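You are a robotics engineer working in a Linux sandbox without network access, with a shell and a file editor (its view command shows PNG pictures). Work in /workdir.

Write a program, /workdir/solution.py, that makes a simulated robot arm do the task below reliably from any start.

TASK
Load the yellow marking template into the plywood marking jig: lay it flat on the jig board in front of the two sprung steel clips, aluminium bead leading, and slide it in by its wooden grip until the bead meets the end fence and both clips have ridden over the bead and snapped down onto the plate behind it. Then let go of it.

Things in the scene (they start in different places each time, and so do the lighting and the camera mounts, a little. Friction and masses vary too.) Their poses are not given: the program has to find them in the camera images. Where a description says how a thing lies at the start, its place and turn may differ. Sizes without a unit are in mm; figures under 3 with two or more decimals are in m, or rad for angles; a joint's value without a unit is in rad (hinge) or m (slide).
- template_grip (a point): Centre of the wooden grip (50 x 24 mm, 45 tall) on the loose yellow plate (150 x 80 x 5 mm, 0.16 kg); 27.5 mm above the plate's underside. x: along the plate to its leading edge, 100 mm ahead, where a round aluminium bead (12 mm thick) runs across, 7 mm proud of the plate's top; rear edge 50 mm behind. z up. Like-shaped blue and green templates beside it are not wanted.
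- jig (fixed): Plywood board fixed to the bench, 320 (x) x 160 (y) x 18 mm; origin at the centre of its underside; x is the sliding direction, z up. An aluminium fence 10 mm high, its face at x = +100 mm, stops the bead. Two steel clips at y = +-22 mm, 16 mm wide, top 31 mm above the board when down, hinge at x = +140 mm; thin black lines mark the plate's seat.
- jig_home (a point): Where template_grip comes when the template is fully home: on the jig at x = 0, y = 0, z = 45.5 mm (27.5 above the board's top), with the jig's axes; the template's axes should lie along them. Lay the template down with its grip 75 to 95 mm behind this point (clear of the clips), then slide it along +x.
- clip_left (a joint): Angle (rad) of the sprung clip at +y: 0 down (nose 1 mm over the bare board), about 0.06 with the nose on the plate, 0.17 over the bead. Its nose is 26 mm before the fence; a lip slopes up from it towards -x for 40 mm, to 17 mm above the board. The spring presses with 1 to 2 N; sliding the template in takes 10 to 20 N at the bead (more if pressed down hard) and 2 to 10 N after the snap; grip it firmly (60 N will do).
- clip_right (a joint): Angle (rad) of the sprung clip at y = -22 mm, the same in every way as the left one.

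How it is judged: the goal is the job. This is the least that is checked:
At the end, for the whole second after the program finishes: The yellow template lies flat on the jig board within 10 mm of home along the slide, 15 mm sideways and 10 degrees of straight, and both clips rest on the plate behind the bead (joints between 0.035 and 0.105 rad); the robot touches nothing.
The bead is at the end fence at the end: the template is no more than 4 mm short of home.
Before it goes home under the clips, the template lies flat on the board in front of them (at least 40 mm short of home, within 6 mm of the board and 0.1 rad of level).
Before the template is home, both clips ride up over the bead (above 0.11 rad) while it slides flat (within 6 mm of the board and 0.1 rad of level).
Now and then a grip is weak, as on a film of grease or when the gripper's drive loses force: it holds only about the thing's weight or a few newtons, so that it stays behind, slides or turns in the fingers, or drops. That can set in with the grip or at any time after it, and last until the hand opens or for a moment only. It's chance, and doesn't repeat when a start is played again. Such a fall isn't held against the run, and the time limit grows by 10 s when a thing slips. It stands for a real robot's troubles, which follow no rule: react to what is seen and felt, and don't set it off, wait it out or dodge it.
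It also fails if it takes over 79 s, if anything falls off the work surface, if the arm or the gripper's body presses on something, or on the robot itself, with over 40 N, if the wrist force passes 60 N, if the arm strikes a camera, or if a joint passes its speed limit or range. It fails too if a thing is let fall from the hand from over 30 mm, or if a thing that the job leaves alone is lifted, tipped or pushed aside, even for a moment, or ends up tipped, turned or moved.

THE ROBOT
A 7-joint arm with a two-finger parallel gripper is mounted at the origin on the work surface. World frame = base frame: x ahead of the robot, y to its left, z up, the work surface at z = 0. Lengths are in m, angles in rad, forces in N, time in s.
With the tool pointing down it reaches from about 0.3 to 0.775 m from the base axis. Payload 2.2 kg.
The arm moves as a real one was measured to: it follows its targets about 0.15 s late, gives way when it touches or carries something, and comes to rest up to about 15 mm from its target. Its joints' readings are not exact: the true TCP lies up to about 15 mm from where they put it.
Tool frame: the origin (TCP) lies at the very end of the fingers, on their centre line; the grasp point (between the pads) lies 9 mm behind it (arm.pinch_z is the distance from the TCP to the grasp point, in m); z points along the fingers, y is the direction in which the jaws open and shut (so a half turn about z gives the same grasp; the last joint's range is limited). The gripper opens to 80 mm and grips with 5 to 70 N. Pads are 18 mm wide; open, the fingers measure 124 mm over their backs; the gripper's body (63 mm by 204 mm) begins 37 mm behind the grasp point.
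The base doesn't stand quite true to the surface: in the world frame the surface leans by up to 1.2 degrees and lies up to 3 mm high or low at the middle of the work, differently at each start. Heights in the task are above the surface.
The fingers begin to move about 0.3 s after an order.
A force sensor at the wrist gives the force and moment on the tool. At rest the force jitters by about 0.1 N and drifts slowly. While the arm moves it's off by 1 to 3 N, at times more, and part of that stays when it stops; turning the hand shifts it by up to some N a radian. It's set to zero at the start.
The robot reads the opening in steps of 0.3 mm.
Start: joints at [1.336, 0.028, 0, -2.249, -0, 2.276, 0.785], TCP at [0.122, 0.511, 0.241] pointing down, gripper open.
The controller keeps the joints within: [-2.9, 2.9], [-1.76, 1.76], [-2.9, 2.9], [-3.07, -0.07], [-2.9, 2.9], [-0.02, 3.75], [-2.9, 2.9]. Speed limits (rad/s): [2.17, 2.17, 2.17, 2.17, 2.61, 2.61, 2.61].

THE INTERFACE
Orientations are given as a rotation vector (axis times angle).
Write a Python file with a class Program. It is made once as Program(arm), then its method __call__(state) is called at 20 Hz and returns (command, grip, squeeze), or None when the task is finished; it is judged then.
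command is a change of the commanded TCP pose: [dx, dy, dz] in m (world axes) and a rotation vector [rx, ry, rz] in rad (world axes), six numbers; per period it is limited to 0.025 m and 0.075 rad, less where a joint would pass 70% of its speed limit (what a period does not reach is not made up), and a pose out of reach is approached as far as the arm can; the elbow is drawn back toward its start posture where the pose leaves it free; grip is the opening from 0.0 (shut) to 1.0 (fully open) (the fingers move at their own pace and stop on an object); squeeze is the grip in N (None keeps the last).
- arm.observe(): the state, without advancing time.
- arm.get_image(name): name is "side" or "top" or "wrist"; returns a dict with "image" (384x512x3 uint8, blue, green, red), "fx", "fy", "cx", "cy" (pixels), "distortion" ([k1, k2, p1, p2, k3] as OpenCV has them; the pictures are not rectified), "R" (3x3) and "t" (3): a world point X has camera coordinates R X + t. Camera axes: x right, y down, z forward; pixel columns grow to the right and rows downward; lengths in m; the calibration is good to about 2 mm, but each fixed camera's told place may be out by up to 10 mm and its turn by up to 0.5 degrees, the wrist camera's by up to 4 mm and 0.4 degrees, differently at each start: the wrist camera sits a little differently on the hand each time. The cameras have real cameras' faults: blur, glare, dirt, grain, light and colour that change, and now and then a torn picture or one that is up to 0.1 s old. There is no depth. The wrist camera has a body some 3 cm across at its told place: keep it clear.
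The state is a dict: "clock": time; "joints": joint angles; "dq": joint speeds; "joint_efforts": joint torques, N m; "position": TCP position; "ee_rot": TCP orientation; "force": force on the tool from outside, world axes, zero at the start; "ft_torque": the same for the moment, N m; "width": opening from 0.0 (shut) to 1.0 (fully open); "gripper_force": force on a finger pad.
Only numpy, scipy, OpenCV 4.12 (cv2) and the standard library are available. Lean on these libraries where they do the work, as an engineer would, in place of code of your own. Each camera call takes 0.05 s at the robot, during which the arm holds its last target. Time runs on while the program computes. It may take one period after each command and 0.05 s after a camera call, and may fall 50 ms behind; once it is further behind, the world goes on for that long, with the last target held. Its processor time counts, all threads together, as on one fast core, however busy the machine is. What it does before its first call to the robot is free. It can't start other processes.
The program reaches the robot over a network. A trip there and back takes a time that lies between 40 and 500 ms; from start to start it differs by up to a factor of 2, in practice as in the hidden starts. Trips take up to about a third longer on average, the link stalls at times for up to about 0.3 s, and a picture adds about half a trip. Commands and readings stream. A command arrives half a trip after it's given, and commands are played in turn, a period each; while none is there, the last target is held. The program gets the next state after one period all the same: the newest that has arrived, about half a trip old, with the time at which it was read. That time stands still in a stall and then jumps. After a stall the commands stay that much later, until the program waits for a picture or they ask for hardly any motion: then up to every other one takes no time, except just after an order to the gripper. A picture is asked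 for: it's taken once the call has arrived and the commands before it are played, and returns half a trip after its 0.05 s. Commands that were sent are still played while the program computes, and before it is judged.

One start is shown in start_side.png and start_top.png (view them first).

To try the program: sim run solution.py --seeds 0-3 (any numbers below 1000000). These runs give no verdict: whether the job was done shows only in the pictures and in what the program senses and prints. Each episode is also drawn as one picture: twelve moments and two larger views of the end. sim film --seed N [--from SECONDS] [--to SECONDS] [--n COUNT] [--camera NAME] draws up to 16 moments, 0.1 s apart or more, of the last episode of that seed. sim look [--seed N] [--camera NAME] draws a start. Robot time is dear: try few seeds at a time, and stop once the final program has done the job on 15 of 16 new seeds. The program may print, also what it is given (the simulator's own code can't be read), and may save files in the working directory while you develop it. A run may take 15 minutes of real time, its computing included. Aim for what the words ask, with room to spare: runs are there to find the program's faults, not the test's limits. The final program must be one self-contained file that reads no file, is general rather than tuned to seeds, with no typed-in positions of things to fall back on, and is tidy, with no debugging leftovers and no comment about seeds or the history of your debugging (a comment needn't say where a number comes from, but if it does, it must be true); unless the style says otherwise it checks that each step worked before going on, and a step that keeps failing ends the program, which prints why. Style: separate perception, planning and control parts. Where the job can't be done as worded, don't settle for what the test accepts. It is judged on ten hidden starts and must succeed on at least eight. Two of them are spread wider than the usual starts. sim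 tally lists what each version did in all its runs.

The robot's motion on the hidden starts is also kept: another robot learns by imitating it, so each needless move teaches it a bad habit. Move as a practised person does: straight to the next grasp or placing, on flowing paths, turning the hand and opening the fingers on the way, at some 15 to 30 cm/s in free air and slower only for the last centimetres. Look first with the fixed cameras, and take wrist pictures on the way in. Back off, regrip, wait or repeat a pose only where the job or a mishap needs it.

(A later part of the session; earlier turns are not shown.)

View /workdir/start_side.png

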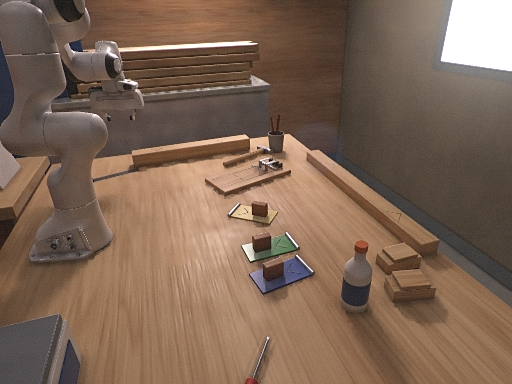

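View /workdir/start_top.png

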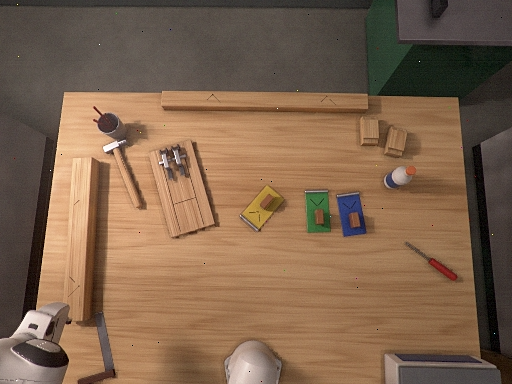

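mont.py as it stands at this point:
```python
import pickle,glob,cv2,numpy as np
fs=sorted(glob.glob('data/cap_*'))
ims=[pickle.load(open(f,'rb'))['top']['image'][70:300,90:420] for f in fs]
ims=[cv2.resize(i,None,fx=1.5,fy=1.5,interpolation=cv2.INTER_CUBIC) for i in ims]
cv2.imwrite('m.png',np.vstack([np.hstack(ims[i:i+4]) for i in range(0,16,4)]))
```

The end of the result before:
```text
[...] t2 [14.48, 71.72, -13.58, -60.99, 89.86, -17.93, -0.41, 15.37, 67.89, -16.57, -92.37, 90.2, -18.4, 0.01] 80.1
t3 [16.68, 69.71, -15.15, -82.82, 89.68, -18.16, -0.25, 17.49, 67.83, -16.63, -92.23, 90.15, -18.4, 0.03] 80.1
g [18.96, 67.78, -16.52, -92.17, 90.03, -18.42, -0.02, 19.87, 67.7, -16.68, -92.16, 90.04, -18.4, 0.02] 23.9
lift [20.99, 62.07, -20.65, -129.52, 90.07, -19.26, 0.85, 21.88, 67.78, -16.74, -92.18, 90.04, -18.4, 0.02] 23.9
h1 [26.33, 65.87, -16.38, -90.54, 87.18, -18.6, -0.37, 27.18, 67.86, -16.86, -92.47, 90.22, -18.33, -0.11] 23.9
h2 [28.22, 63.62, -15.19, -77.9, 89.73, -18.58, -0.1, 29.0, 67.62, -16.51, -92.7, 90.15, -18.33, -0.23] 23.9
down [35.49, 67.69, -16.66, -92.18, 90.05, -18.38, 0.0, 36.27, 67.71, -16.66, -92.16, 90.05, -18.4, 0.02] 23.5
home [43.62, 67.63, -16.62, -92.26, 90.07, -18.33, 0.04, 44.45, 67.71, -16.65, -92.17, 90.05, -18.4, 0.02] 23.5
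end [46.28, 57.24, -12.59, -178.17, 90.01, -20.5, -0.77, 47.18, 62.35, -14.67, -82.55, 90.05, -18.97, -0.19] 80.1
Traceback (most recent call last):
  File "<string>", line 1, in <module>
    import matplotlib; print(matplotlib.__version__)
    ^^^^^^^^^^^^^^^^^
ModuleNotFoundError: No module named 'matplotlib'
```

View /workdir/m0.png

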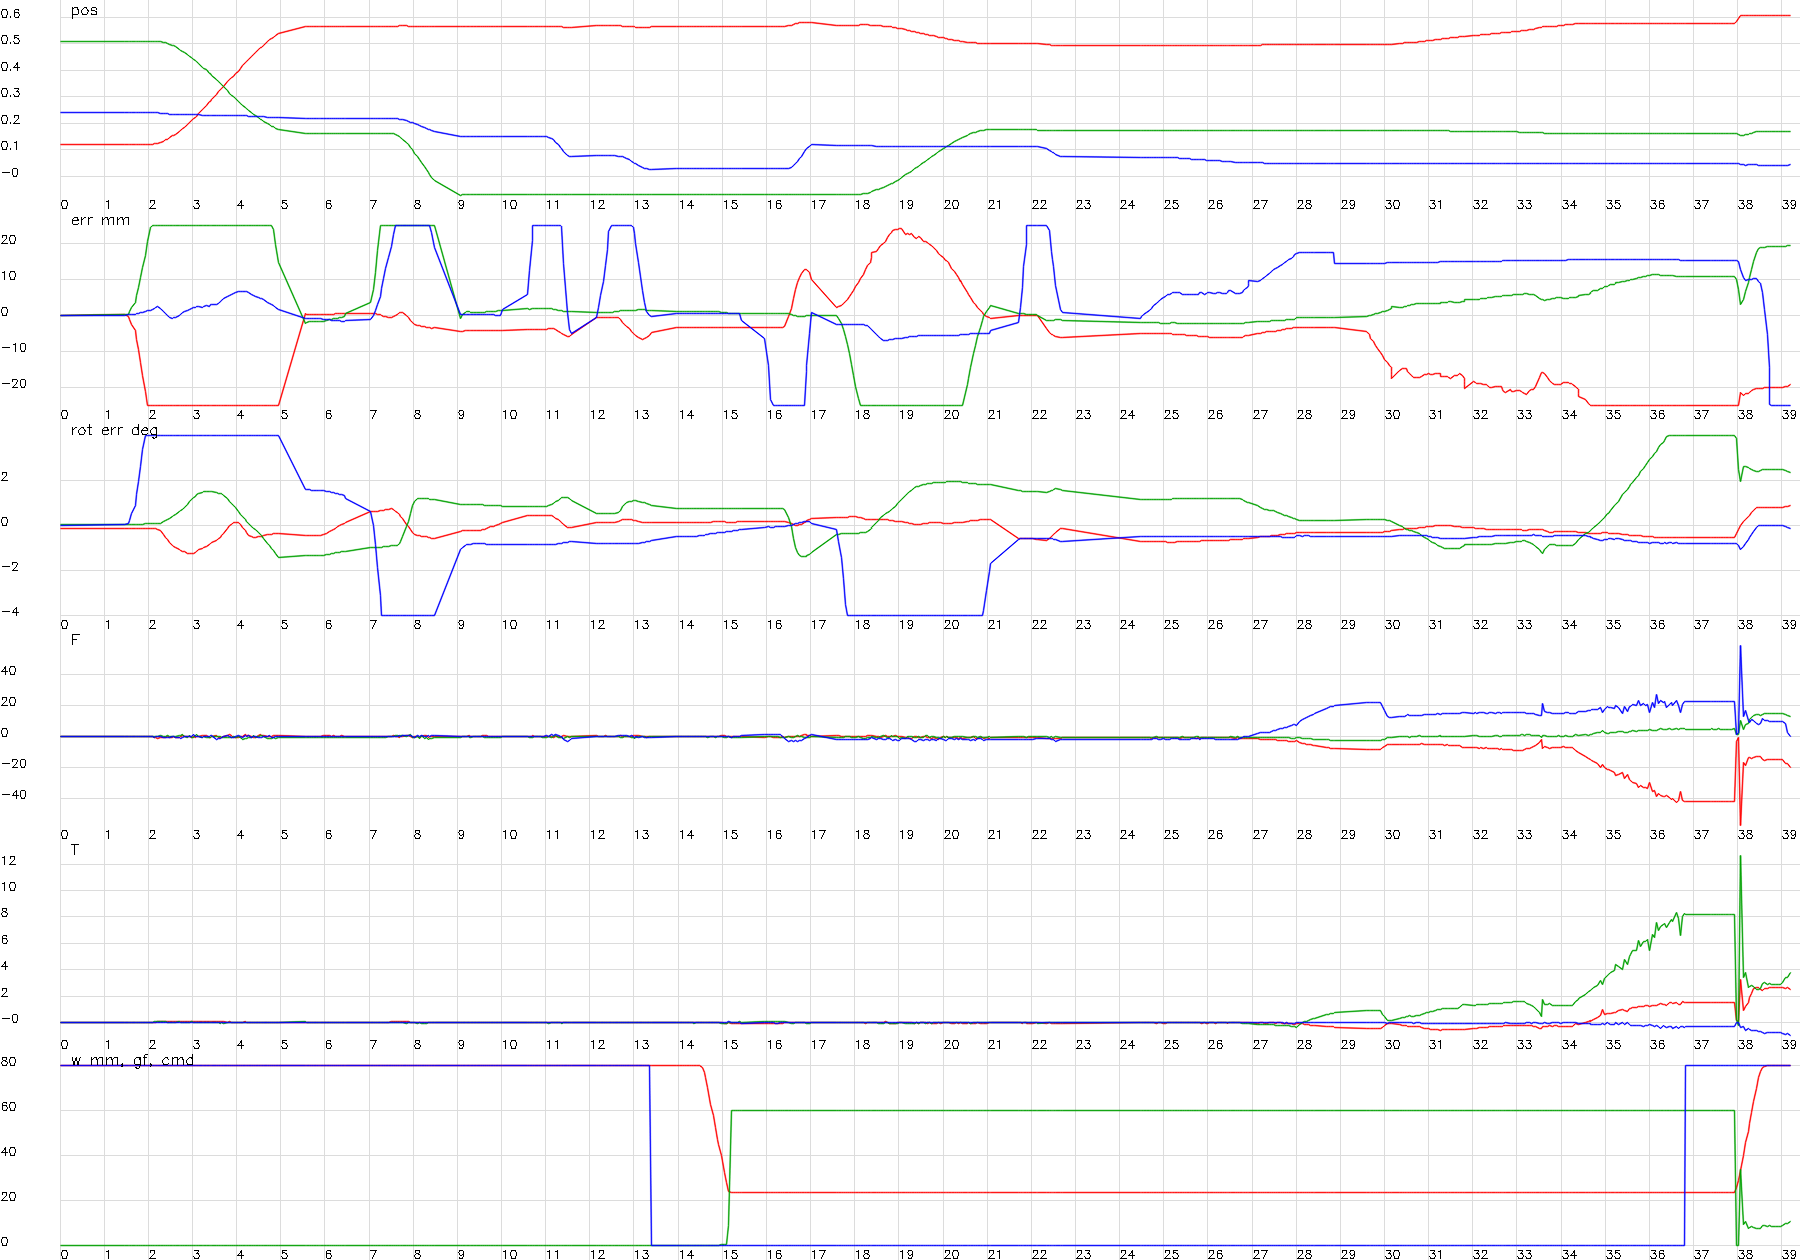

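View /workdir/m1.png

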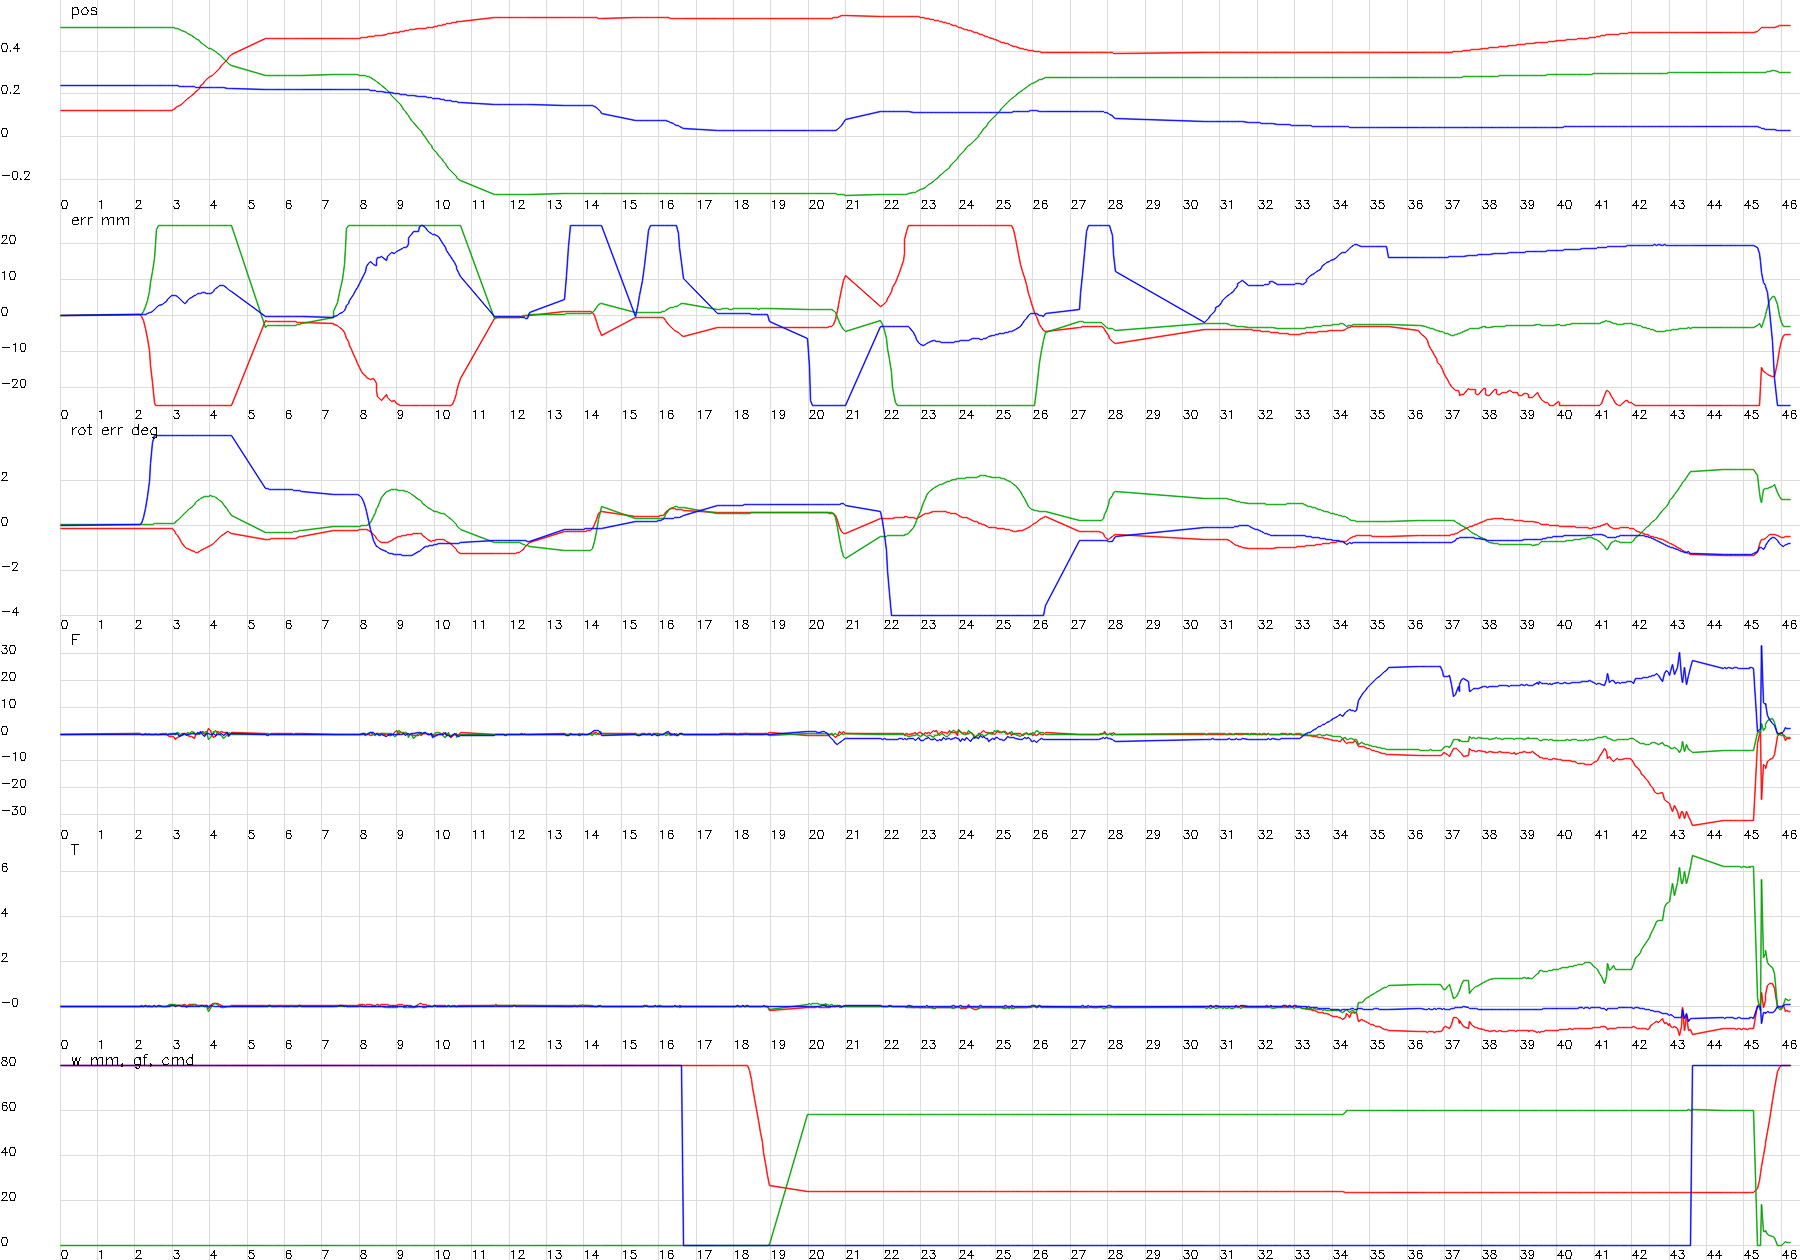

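```bash
cd /workdir; cat > perc.py <<'E'
"""Loads the yellow marking template into the marking jig.

Perception fits edge models of the jig and the template to the pictures, planning turns their poses
into hand poses and paths, control streams those to the arm, and Program runs and checks the steps.
Poses are 4x4 matrices; lengths are in m.
"""
from collections import deque, namedtuple
from itertools import product

import cv2
import numpy as np
from scipy.interpolate import BSpline
from scipy.ndimage import gaussian_filter1d
from scipy.optimize import least_squares
from scipy.spatial.transform import Rotation

# The template's frame lies on the plate's underside below the grip's centre, the jig's on the board's
# top, so the two frames coincide when the template is home.
BOARD_TOP = 0.018
PLATE_REAR, PLATE_FRONT, PLATE_SIDE, PLATE_TOP = -0.05, 0.1, 0.04, 0.005
BEAD_RADIUS = 0.006
GRIP_END, GRIP_SIDE, GRIP_TOP, GRIP_CENTRE = 0.025, 0.012, 0.05, 0.0275
FULL_OPENING = 0.08


def pose(position=(0, 0, 0), rotvec=(0, 0, 0)):
    matrix = np.eye(4)
    matrix[:3, :3] = Rotation.from_rotvec(rotvec).as_matrix()
    matrix[:3, 3] = position
    return matrix


def apply(frame, points):
    return np.asarray(points) @ frame[:3, :3].T + frame[:3, 3]


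def relative(frame, other):
    return np.linalg.solve(frame, other)


def rotvec_of(frame):
    return Rotation.from_matrix(frame[:3, :3]).as_rotvec()


def heading(frame):
    return np.arctan2(frame[1, 0], frame[0, 0])


def lean(frame):
    return np.arccos(np.clip(frame[2, 2], -1, 1))


def wrap(angle):
    return (angle + np.pi) % (2 * np.pi) - np.pi


def box(xs, ys, zs):
    return np.array(list(product(xs, ys, zs)), float)


# ---------------------------------------------------------------------------------------- perception

YELLOW_EDGE, DARK_LINE, BOARD_EDGE = range(3)
GRID = 0.003
Fit = namedtuple("Fit", "pose support count")

GRIP_SOLID = box((-GRIP_END, GRIP_END), (-GRIP_SIDE, GRIP_SIDE), (PLATE_TOP, GRIP_TOP))
PLATE_SOLID = box((PLATE_REAR, PLATE_FRONT), (-PLATE_SIDE, PLATE_SIDE), (0, PLATE_TOP))
CLIP_SOLIDS = [box((0.034, 0.15), (y - 0.008, y + 0.008), (0.008, 0.034)) for y in (-0.022, 0.022)]


def finger_solids(hand, opening):
    gap = opening * FULL_OPENING / 2
    finger = np.vstack([box((-0.011, 0.011), (gap - 0.004, gap + 0.014), (0.002, -0.018)),
                        box((-0.014, 0.014), (gap - 0.002, gap + 0.032), (-0.05,))])
    return [apply(hand, finger * (1, side, 1)) for side in (-1, 1)]


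class Picture:
    """An undistorted picture with its camera, and the channels that the models are matched to."""

    def __init__(self, shot, occluders=()):
        matrix = np.array([[shot["fx"], 0, shot["cx"]], [0, shot["fy"], shot["cy"]], [0, 0, 1]])
        self.focal = shot["fx"]
        self.projection = matrix @ np.c_[shot["R"], shot["t"]]
        self.centre = -np.asarray(shot["R"]).T @ shot["t"]
        self.occluders = list(occluders)
        image = cv2.undistort(shot["image"], matrix, np.asarray(shot["distortion"])).astype(np.float32)
        blue, green, red = cv2.split(image)
        yellow = (np.minimum(red, green) - blue - 0.7 * np.abs(red - green)) / (np.maximum(red, green) + 15)
        self.channels = cv2.merge([np.maximum(yellow, 0), np.log(image.mean(2) + 10),
                                   np.log((red + 15) / (green + 15)), np.log((red + 15) / (blue + 15))])

    def project(self, points):
        rays = points @ self.projection[:, :3].T + self.projection[:, 3]
        return rays[..., :2] / np.maximum(rays[..., 2:], 0.01)

    def clear_mask(self, solids=(), margin=0):
        """1 where neither the picture's border, the fingers nor the convex solids hide the scene."""
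        mask = np.zeros(self.channels.shape[:2], np.uint8)
        mask[3:-3, 3:-3] = 1
        for solid in [*self.occluders, *solids]:
            hull = cv2.convexHull(np.round(self.project(solid)).astype(np.int32))
            cv2.fillConvexPoly(mask, hull, 0)
            if margin:
                cv2.polylines(mask, [hull], True, 0, 2 * margin)
        return mask

    def plan_view(self, corner, size, height):
        """The channels and their validity on a level grid that starts at `corner`."""
        grid = np.array([[GRID, 0, corner[0]], [0, GRID, corner[1]], [0, 0, height], [0, 0, 1]])
        pixels_per_cell = GRID * self.focal / (self.centre[2] - height)
        smooth = cv2.GaussianBlur(self.channels, (0, 0), max(0.35 * pixels_per_cell, 0.3))
        flags = cv2.INTER_LINEAR | cv2.WARP_INVERSE_MAP
        view = cv2.warpPerspective(smooth, self.projection @ grid, size, flags=flags,
                                   borderMode=cv2.BORDER_REPLICATE)
        valid = cv2.warpPerspective(self.clear_mask(margin=4), self.projection @ grid, size, flags=flags)
        return view, valid.astype(np.float32)


def cut_edges(edges, piece=0.012):
    """Cuts (kind, start, end) edges into short pieces: their kinds, starts and ends."""
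    kinds, starts, ends = [], [], []
    for kind, start, end in edges:
        count = max(1, round(np.linalg.norm(np.subtract(end, start)) / piece))
        points = np.linspace(start, end, count + 1)
        kinds += [kind] * count
        starts.append(points[:-1])
        ends.append(points[1:])
    return np.array(kinds), np.vstack(starts), np.vstack(ends)


SEAT_Y, SEAT_X = 0.0415, -0.0515
VEE = (0.035, 0.0, 0.062, 0.026)


class JigModel:
    """Seat lines and board outline. Seen from above, an edge has the board on its left."""
    solids = CLIP_SOLIDS

    @staticmethod
    def edges(_eye):
        return [(DARK_LINE, (-0.148, SEAT_Y, 0), (0.09, SEAT_Y, 0)),
                (DARK_LINE, (-0.148, -SEAT_Y, 0), (0.09, -SEAT_Y, 0)),
                *[(DARK_LINE, (SEAT_X, -0.038, 0), (SEAT_X, 0.038, 0))] * 2,
                (BOARD_EDGE, (-0.156, -0.08, 0), (0.156, -0.08, 0)),
                (BOARD_EDGE, (0.16, -0.076, 0), (0.16, 0.076, 0)),
                (BOARD_EDGE, (0.156, 0.08, 0), (-0.156, 0.08, 0)),
                (BOARD_EDGE, (-0.16, 0.076, 0), (-0.16, -0.076, 0))]


class TemplateModel:
    """Bounds of the yellow area and the V mark. Seen from above, an edge has the yellow on its left."""
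    solids = [GRIP_SOLID * (0.85, 0.6, 0.93)]

    @staticmethod
    def edges(eye):
        rear, side, top = PLATE_REAR, PLATE_SIDE, PLATE_TOP
        bead = PLATE_FRONT - 2 * BEAD_RADIUS
        edges = [(YELLOW_EDGE, (rear + 0.003, -side, top), (bead - 0.003, -side, top)),
                 (YELLOW_EDGE, (bead, 0.003 - side, BEAD_RADIUS), (bead, side - 0.003, BEAD_RADIUS)),
                 (YELLOW_EDGE, (bead - 0.003, side, top), (rear + 0.003, side, top)),
                 (YELLOW_EDGE, (rear, side - 0.003, top), (rear, 0.003 - side, top)),
                 (DARK_LINE, (VEE[0], VEE[1], top), (VEE[2], VEE[3], top)),
                 (DARK_LINE, (VEE[0], -VEE[1], top), (VEE[2], -VEE[3], top))]
        # The grip meets the yellow at the foot of the faces that are seen and at the top of the others.
        for sign in (-1, 1):
            z = top if sign * eye[0] > GRIP_END else GRIP_TOP - 0.001
            edges.append((YELLOW_EDGE, (sign * GRIP_END, sign * 0.008, z), (sign * GRIP_END, -sign * 0.008, z)))
            z = top if sign * eye[1] > GRIP_SIDE else GRIP_TOP - 0.001
            edges.append((YELLOW_EDGE, (-sign * 0.02, sign * GRIP_SIDE, z), (sign * 0.02, sign * GRIP_SIDE, z)))
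        return edges


def match_edges(picture, kinds, starts, ends, reach):
    """Looks across each piece for its edge: the pixel found, the normal, the strength and the step size."""
    first, last = picture.project(starts), picture.project(ends)
    along = last - first
    normals = along[:, ::-1] * (1, -1) / (np.linalg.norm(along, axis=1, keepdims=True) + 1e-9)
    steps = np.maximum(0.6, 0.0004 * picture.focal / np.linalg.norm(starts - picture.centre, axis=1))
    pad = 6
    offsets = np.arange(-reach - pad, reach + pad + 1)
    across = (steps[:, None] * normals)[:, None] * offsets[:, None]
    profiles = np.mean([cv2.remap(picture.channels, ((first + share * along)[:, None] + across).astype(np.float32),
                                  None, cv2.INTER_LINEAR, borderMode=cv2.BORDER_REPLICATE)
                        for share in np.linspace(0.05, 0.95, 8)], axis=0)
    slope = gaussian_filter1d(profiles, 1.8, axis=1, order=1)
    ridge = gaussian_filter1d(profiles[..., 1], 1.8, axis=1, order=2)
    # A shadow lies outside the board, so a step that is darker outside is the likelier edge.
    board = np.hypot(np.maximum(slope[..., 1], -0.5 * slope[..., 1]), 2 * slope[..., 2])
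    response = np.choose(kinds[:, None], [slope[..., 0] / 0.012, ridge / 0.004, board / 0.008])
    favoured = response * np.exp(-0.5 * (offsets / reach) ** 2)
    peaks = (response > np.roll(response, 1, 1)) & (response >= np.roll(response, -1, 1)) & (abs(offsets) <= reach)
    best = np.clip(np.argmax(favoured * peaks, axis=1), 1, len(offsets) - 2)
    rows = np.arange(len(best))
    before, peak, after = (response[rows, best + k] for k in (-1, 0, 1))
    shift = offsets[best] + np.clip(0.5 * (before - after) / np.minimum(before - 2 * peak + after, -1e-6), -1, 1)
    found = (first + last) / 2 + (shift * steps)[:, None] * normals
    return found, normals, np.clip(peak * peaks[rows, best], 0, 1), steps


def fit_model(picture, model, guess, spread, solids=(), reaches=(18, 10, 5), debug=None):
    """Refines a pose, good to `spread` in its own frame (3 shifts, 3 turns), on the picture's edges.

    The support is the share of the visible pieces that have a clear edge where the pose puts them.
    """
    change, support, count = np.zeros(6), 0.0, 0

    def moved(values):
        return guess @ pose(values[:3], values[3:])

    for reach in reaches:
        frame = moved(change)
        kinds, starts, ends = cut_edges(model.edges(apply(np.linalg.inv(frame), picture.centre)))
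        mask = picture.clear_mask(solids, 3) & picture.clear_mask([apply(frame, s) for s in model.solids])
        seen = np.ones(len(kinds), bool)
        for points in (starts, ends):
            pixels = picture.project(apply(frame, points)).astype(np.float32)
            seen &= cv2.remap(mask, pixels[None], None, cv2.INTER_NEAREST)[0] > 0
        count = int(seen.sum())
        if count < 6:
            return Fit(guess, 0.0, count)
        kinds, starts, ends = kinds[seen], starts[seen], ends[seen]
        found, normals, strength, steps = match_edges(picture, kinds, apply(frame, starts), apply(frame, ends), reach)
        trust = strength * np.where(kinds == BOARD_EDGE, 0.5, 1.0)
        middles = (starts + ends) / 2

        def misses(values):
            return np.sum((picture.project(apply(moved(values), middles)) - found) * normals, axis=1) / steps

        def residuals(values):
            miss, scale = misses(values), reach / 4
            robust = np.sign(miss) * scale * np.sqrt(np.log1p((miss / scale) ** 2))
            return np.r_[0.7 * trust * robust, values / spread]

        change = least_squares(residuals, change, x_scale=spread, method="lm", xtol=1e-3, ftol=1e-3).x
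        support = float(np.mean(strength * (abs(misses(change)) < 2.5)))
    if debug is not None:
        debug.update(found=found, kinds=kinds, miss=misses(change), strength=strength, mid=middles, starts=picture.project(apply(moved(change),starts)), ends=picture.project(apply(moved(change),ends)))
    return Fit(moved(change), support, count)


def search_area(centre, radius):
    cells = int(2 * radius / GRID)
    return np.asarray(centre[:2]) - radius, (cells, cells)


def best_poses(scores, headings, corner, height, count):
    """The poses at the highest separate peaks of a stack of score maps, one map to a heading."""
    scores = np.array(scores)
    top, poses = scores.max(0), []
    for _ in range(count):
        column, row = cv2.minMaxLoc(top)[3]
        angle = headings[scores[:, row, column].argmax()]
        poses.append(pose((corner[0] + column * GRID, corner[1] + row * GRID, height), (0, 0, angle)))
        cv2.circle(top, (column, row), 8, -np.inf, -1)
    return poses


def shifted_sum(image, points, angle, margin):
    """Sums a map padded by `margin` over model points turned by `angle`, for every place of the model."""
    turn = Rotation.from_rotvec((0, 0, angle)).as_matrix()[:2, :2]
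    rows, columns = np.subtract(image.shape, 2 * margin)
    total = np.zeros((rows, columns), np.float32)
    for x, y in np.round(points[:, :2] @ turn.T / GRID).astype(int) + margin:
        total += image[y:y + rows, x:x + columns]
    return total


def squash(image):
    return image / (np.abs(image) + np.sqrt(cv2.blur(image * image, (25, 25)) + 1e-6))


def search_jig(picture, area, headings, height, count):
    """Likely jig poses: lines and edges that run as the model's do, and steel where the clips are."""
    corner, size = area
    margin = 62
    view, valid = picture.plan_view(corner - margin * GRID, tuple(np.add(size, 2 * margin)), height)
    grey = cv2.GaussianBlur(view[..., 1], (0, 0), 0.7)
    dx, dy, dxx, dyy, dxy = (cv2.Sobel(grey, -1, *order) for order in ((1, 0), (0, 1), (2, 0), (0, 2), (1, 1)))
    warmth = cv2.GaussianBlur(view[..., 3], (0, 0), 1.5)
    steel = np.tanh(2 * (1 - warmth / np.maximum(cv2.blur(warmth, (41, 41)), 0.05))) * valid
    kinds, starts, ends = cut_edges(JigModel.edges(None), 0.018)
    middles, lengthwise = (starts + ends) / 2, abs(ends - starts)[:, 0] > 0
    clips = box(np.linspace(0.05, 0.13, 5), (-0.022, 0.022), (0,))
    scores = []
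    for angle in headings:
        score = shifted_sum(steel, clips, angle, margin)
        for pieces, normal in ((lengthwise, angle + np.pi / 2), (~lengthwise, angle)):
            c, s = float(np.cos(normal)), float(np.sin(normal))
            line = squash(c * c * dxx + 2 * c * s * dxy + s * s * dyy) * valid
            edge = (np.abs(squash(c * dx + s * dy)) - 0.35) * valid
            score += shifted_sum(cv2.dilate(line, np.ones((2, 2))), middles[pieces & (kinds == DARK_LINE)], angle, margin)
            score += shifted_sum(edge, middles[pieces & (kinds == BOARD_EDGE)], angle, margin)
        scores.append(score)
    return best_poses(scores, headings, corner, height, count)


def search_template(picture, area, height, count):
    """Likely template poses, both ways round: yellow rectangles of the plate's size."""
    corner, size = area
    margin = 34
    view, valid = picture.plan_view(corner - margin * GRID, tuple(np.add(size, 2 * margin)), height + PLATE_TOP)
    yellow = cv2.GaussianBlur(np.minimum(view[..., 0], 0.6) * valid, (0, 0), 1.2)
    inside, outside = (np.vstack([box(np.linspace(-x, x, 10), (-y, y), (0,)), box((-x, x), np.linspace(-y, y, 6), (0,))])
                       for x, y in ((0.063, 0.034), (0.076, 0.047)))
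    headings = np.radians(np.arange(0, 180, 6))
    scores = [shifted_sum(yellow, inside, angle, margin) - shifted_sum(yellow, outside, angle, margin)
              for angle in headings]
    middle = (PLATE_REAR + PLATE_FRONT) / 2 - BEAD_RADIUS
    return [centre @ pose(rotvec=(0, 0, turn)) @ pose((-middle, 0, 0))
            for centre in best_poses(scores, headings, corner, height, count) for turn in (0, np.pi)]
E
cat > tp.py <<'E'
from perc import *
import pickle,glob,time,sys
np.set_printoptions(precision=4,suppress=True,linewidth=200)
def desc(f): return '%s h%.1f tilt %s sup %.2f n%d'%(np.round(f.pose[:3,3]*1000,1),np.degrees(heading(f.pose)),np.round(np.degrees(f.pose[:2,2]),1),f.support,f.count)
def draw(shot,ds,sc=1):
    K=np.array([[shot["fx"], 0, shot["cx"]], [0, shot["fy"], shot["cy"]], [0, 0, 1]])
    im=cv2.undistort(shot['image'],K,shot['distortion']); im=cv2.resize(im,None,fx=sc,fy=sc,interpolation=cv2.INTER_CUBIC)
    for d in ds:
        if not d: continue
        for a,b,m,s in zip(d['starts'],d['ends'],d['miss'],d['strength']):
            cv2.line(im,tuple(((a+.5)*sc-.5).round().astype(int)),tuple(((b+.5)*sc-.5).round().astype(int)),(0,0,255) if abs(m)>2.5 or s<.3 else (255,0,0),1)
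    return im
if __name__=='__main__':
  area=(np.array([0.25,-0.6]),(200,400))
  for f in sorted(glob.glob('data/cap_*')):
    d=pickle.load(open(f,'rb')); t=time.time(); p=Picture(d['top'])
    js=[fit_model(p,JigModel,g,np.array([.01,.01,.001,.003,.003,.05]),reaches=(5,4)) for g in search_jig(p,area,np.radians(np.arange(-180,180,4)),BOARD_TOP,3)]
    t1=time.time()
    ts=[fit_model(p,TemplateModel,g,np.array([.01,.01,.001,.003,.003,.1]),reaches=(5,4)) for g in search_template(p,area,0,2)]
    print(desc(js[0]),[round(j.support,2) for j in js[1:]],'|',desc(max(ts,key=lambda f:f.support)),[round(j.support,2) for j in ts],round(t1-t,2),round(time.time()-t1,2))
E
OMP_NUM_THREADS=1 python3 tp.py
```

```text
[583.6 159.7  18.1] h-11.2 tilt [ 0. -0.] sup 0.99 n126 [0.77, 0.81] | [567.9 -72.    0.1] h-153.1 tilt [-0.  0.] sup 1.00 n48 [0.76, 1.0, 0.65, 0.65] 1.19 0.12
[589.4 175.   17.9] h21.0 tilt [0. 0.] sup 0.98 n124 [0.81, 0.81] | [542.5 -91.6   0.1] h-129.7 tilt [-0.  0.] sup 1.00 n48 [0.83, 1.0, 0.59, 0.53] 0.9 0.09
[547.2 270.7  18.1] h-8.4 tilt [ 0. -0.] sup 0.97 n119 [0.84, 0.77] | [ 474.8 -313.5    0.1] h60.4 tilt [-0.  0.] sup 0.96 n48 [0.96, 0.81, 0.65, 0.62] 0.95 0.12
[606.2 188.4  17.9] h-9.3 tilt [0. 0.] sup 0.98 n126 [0.76, 0.77] | [524.5 -69.8   0.1] h-8.1 tilt [-0.  0.] sup 0.94 n48 [0.83, 0.94, 0.58, 0.58] 0.82 0.12
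[612.6 184.5  18. ] h-1.8 tilt [ 0. -0.] sup 0.90 n125 [0.8, 0.49] | [540.1 -76.2   0. ] h-99.8 tilt [-0.  0.] sup 0.96 n48 [0.84, 0.96, 0.53, 0.55] 1.05 0.13
[481.9 294.6  18. ] h8.7 tilt [ 0. -0.] sup 0.96 n119 [0.8, 0.76] | [ 555.2 -266.7    0.1] h-172.8 tilt [-0.  0.] sup 0.96 n48 [0.81, 0.96, 0.6, 0.6] 1.03 0.13
[518.3 207.3  18. ] h1.3 tilt [ 0. -0.] sup 0.95 n120 [0.85, 0.81] | [ 585.4 -326.6    0.1] h120.0 tilt [-0.  0.] sup 1.00 n48 [1.0, 0.85, 0.61, 0.65] 0.98 0.11
[540.8 230.4  18. ] h-3.4 tilt [ 0. -0.] sup 0.98 n119 [0.8, 0.83] | [ 498.  -253.3    0.2] h62.3 tilt [-0.  0.] sup 0.98 n48 [0.98, 0.79, 0.56, 0.66] 0.77 0.1
[570.9 292.8  18. ] h15.3 tilt [ 0. -0.] sup 0.98 n125 [0.78, 0.77] | [ 372.  -262.4    0.1] h-55.1 tilt [0. 0.] sup 0.98 n48 [0.82, 0.98, 0.61, 0.57] 0.86 0.12
[565.6 170.3  17.9] h14.9 tilt [0. 0.] sup 1.00 n125 [0.81, 0.8] | [510.8 -41.3   0. ] h-91.9 tilt [ 0. -0.] sup 0.94 n48 [0.84, 0.94, 0.62, 0.54] 0.99 0.12
[599.3 257.8  18.1] h-7.2 tilt [ 0. -0.] sup 0.97 n120 [0.76, 0.75] | [ 473.9 -257.2    0.1] h39.9 tilt [-0.  0.] sup 0.98 n47 [0.98, 0.81, 0.55, 0.64] 1.0 0.13
[479.1 225.4  17.9] h-10.4 tilt [-0.  0.] sup 0.73 n126 [0.55, 0.5] | [ 503.  -280.9    0.1] h126.0 tilt [-0.  0.] sup 1.00 n48 [1.0, 0.85, 0.59, 0.63] 0.95 0.13
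[593.1 155.2  18. ] h-2.6 tilt [ 0. -0.] sup 0.90 n126 [0.79, 0.69] | [537.8 -44.8   0.1] h5.7 tilt [-0. -0.] sup 0.96 n48 [0.96, 0.81, 0.83, 0.6] 0.91 0.09
[584.4 255.7  18. ] h-5.4 tilt [ 0. -0.] sup 0.99 n123 [0.84, 0.76] | [528.7  61.    0.1] h-40.0 tilt [-0. -0.] sup 0.96 n48 [0.76, 0.96, 0.56, 0.58] 0.86 0.09
[458.7 168.8  17.9] h-7.0 tilt [0. 0.] sup 0.98 n128 [0.82, 0.79] | [ 385.6 -295.7    0.1] h-52.2 tilt [0. 0.] sup 0.98 n48 [0.86, 0.98, 0.6, 0.57] 0.92 0.15
[635.  147.6  18. ] h-10.0 tilt [ 0. -0.] sup 0.98 n124 [0.76, 0.77] | [ 585.8 -100.8    0.1] h-45.6 tilt [-0.  0.] sup 0.95 n48 [0.8, 0.95, 0.6, 0.52] 1.05 0.11
```

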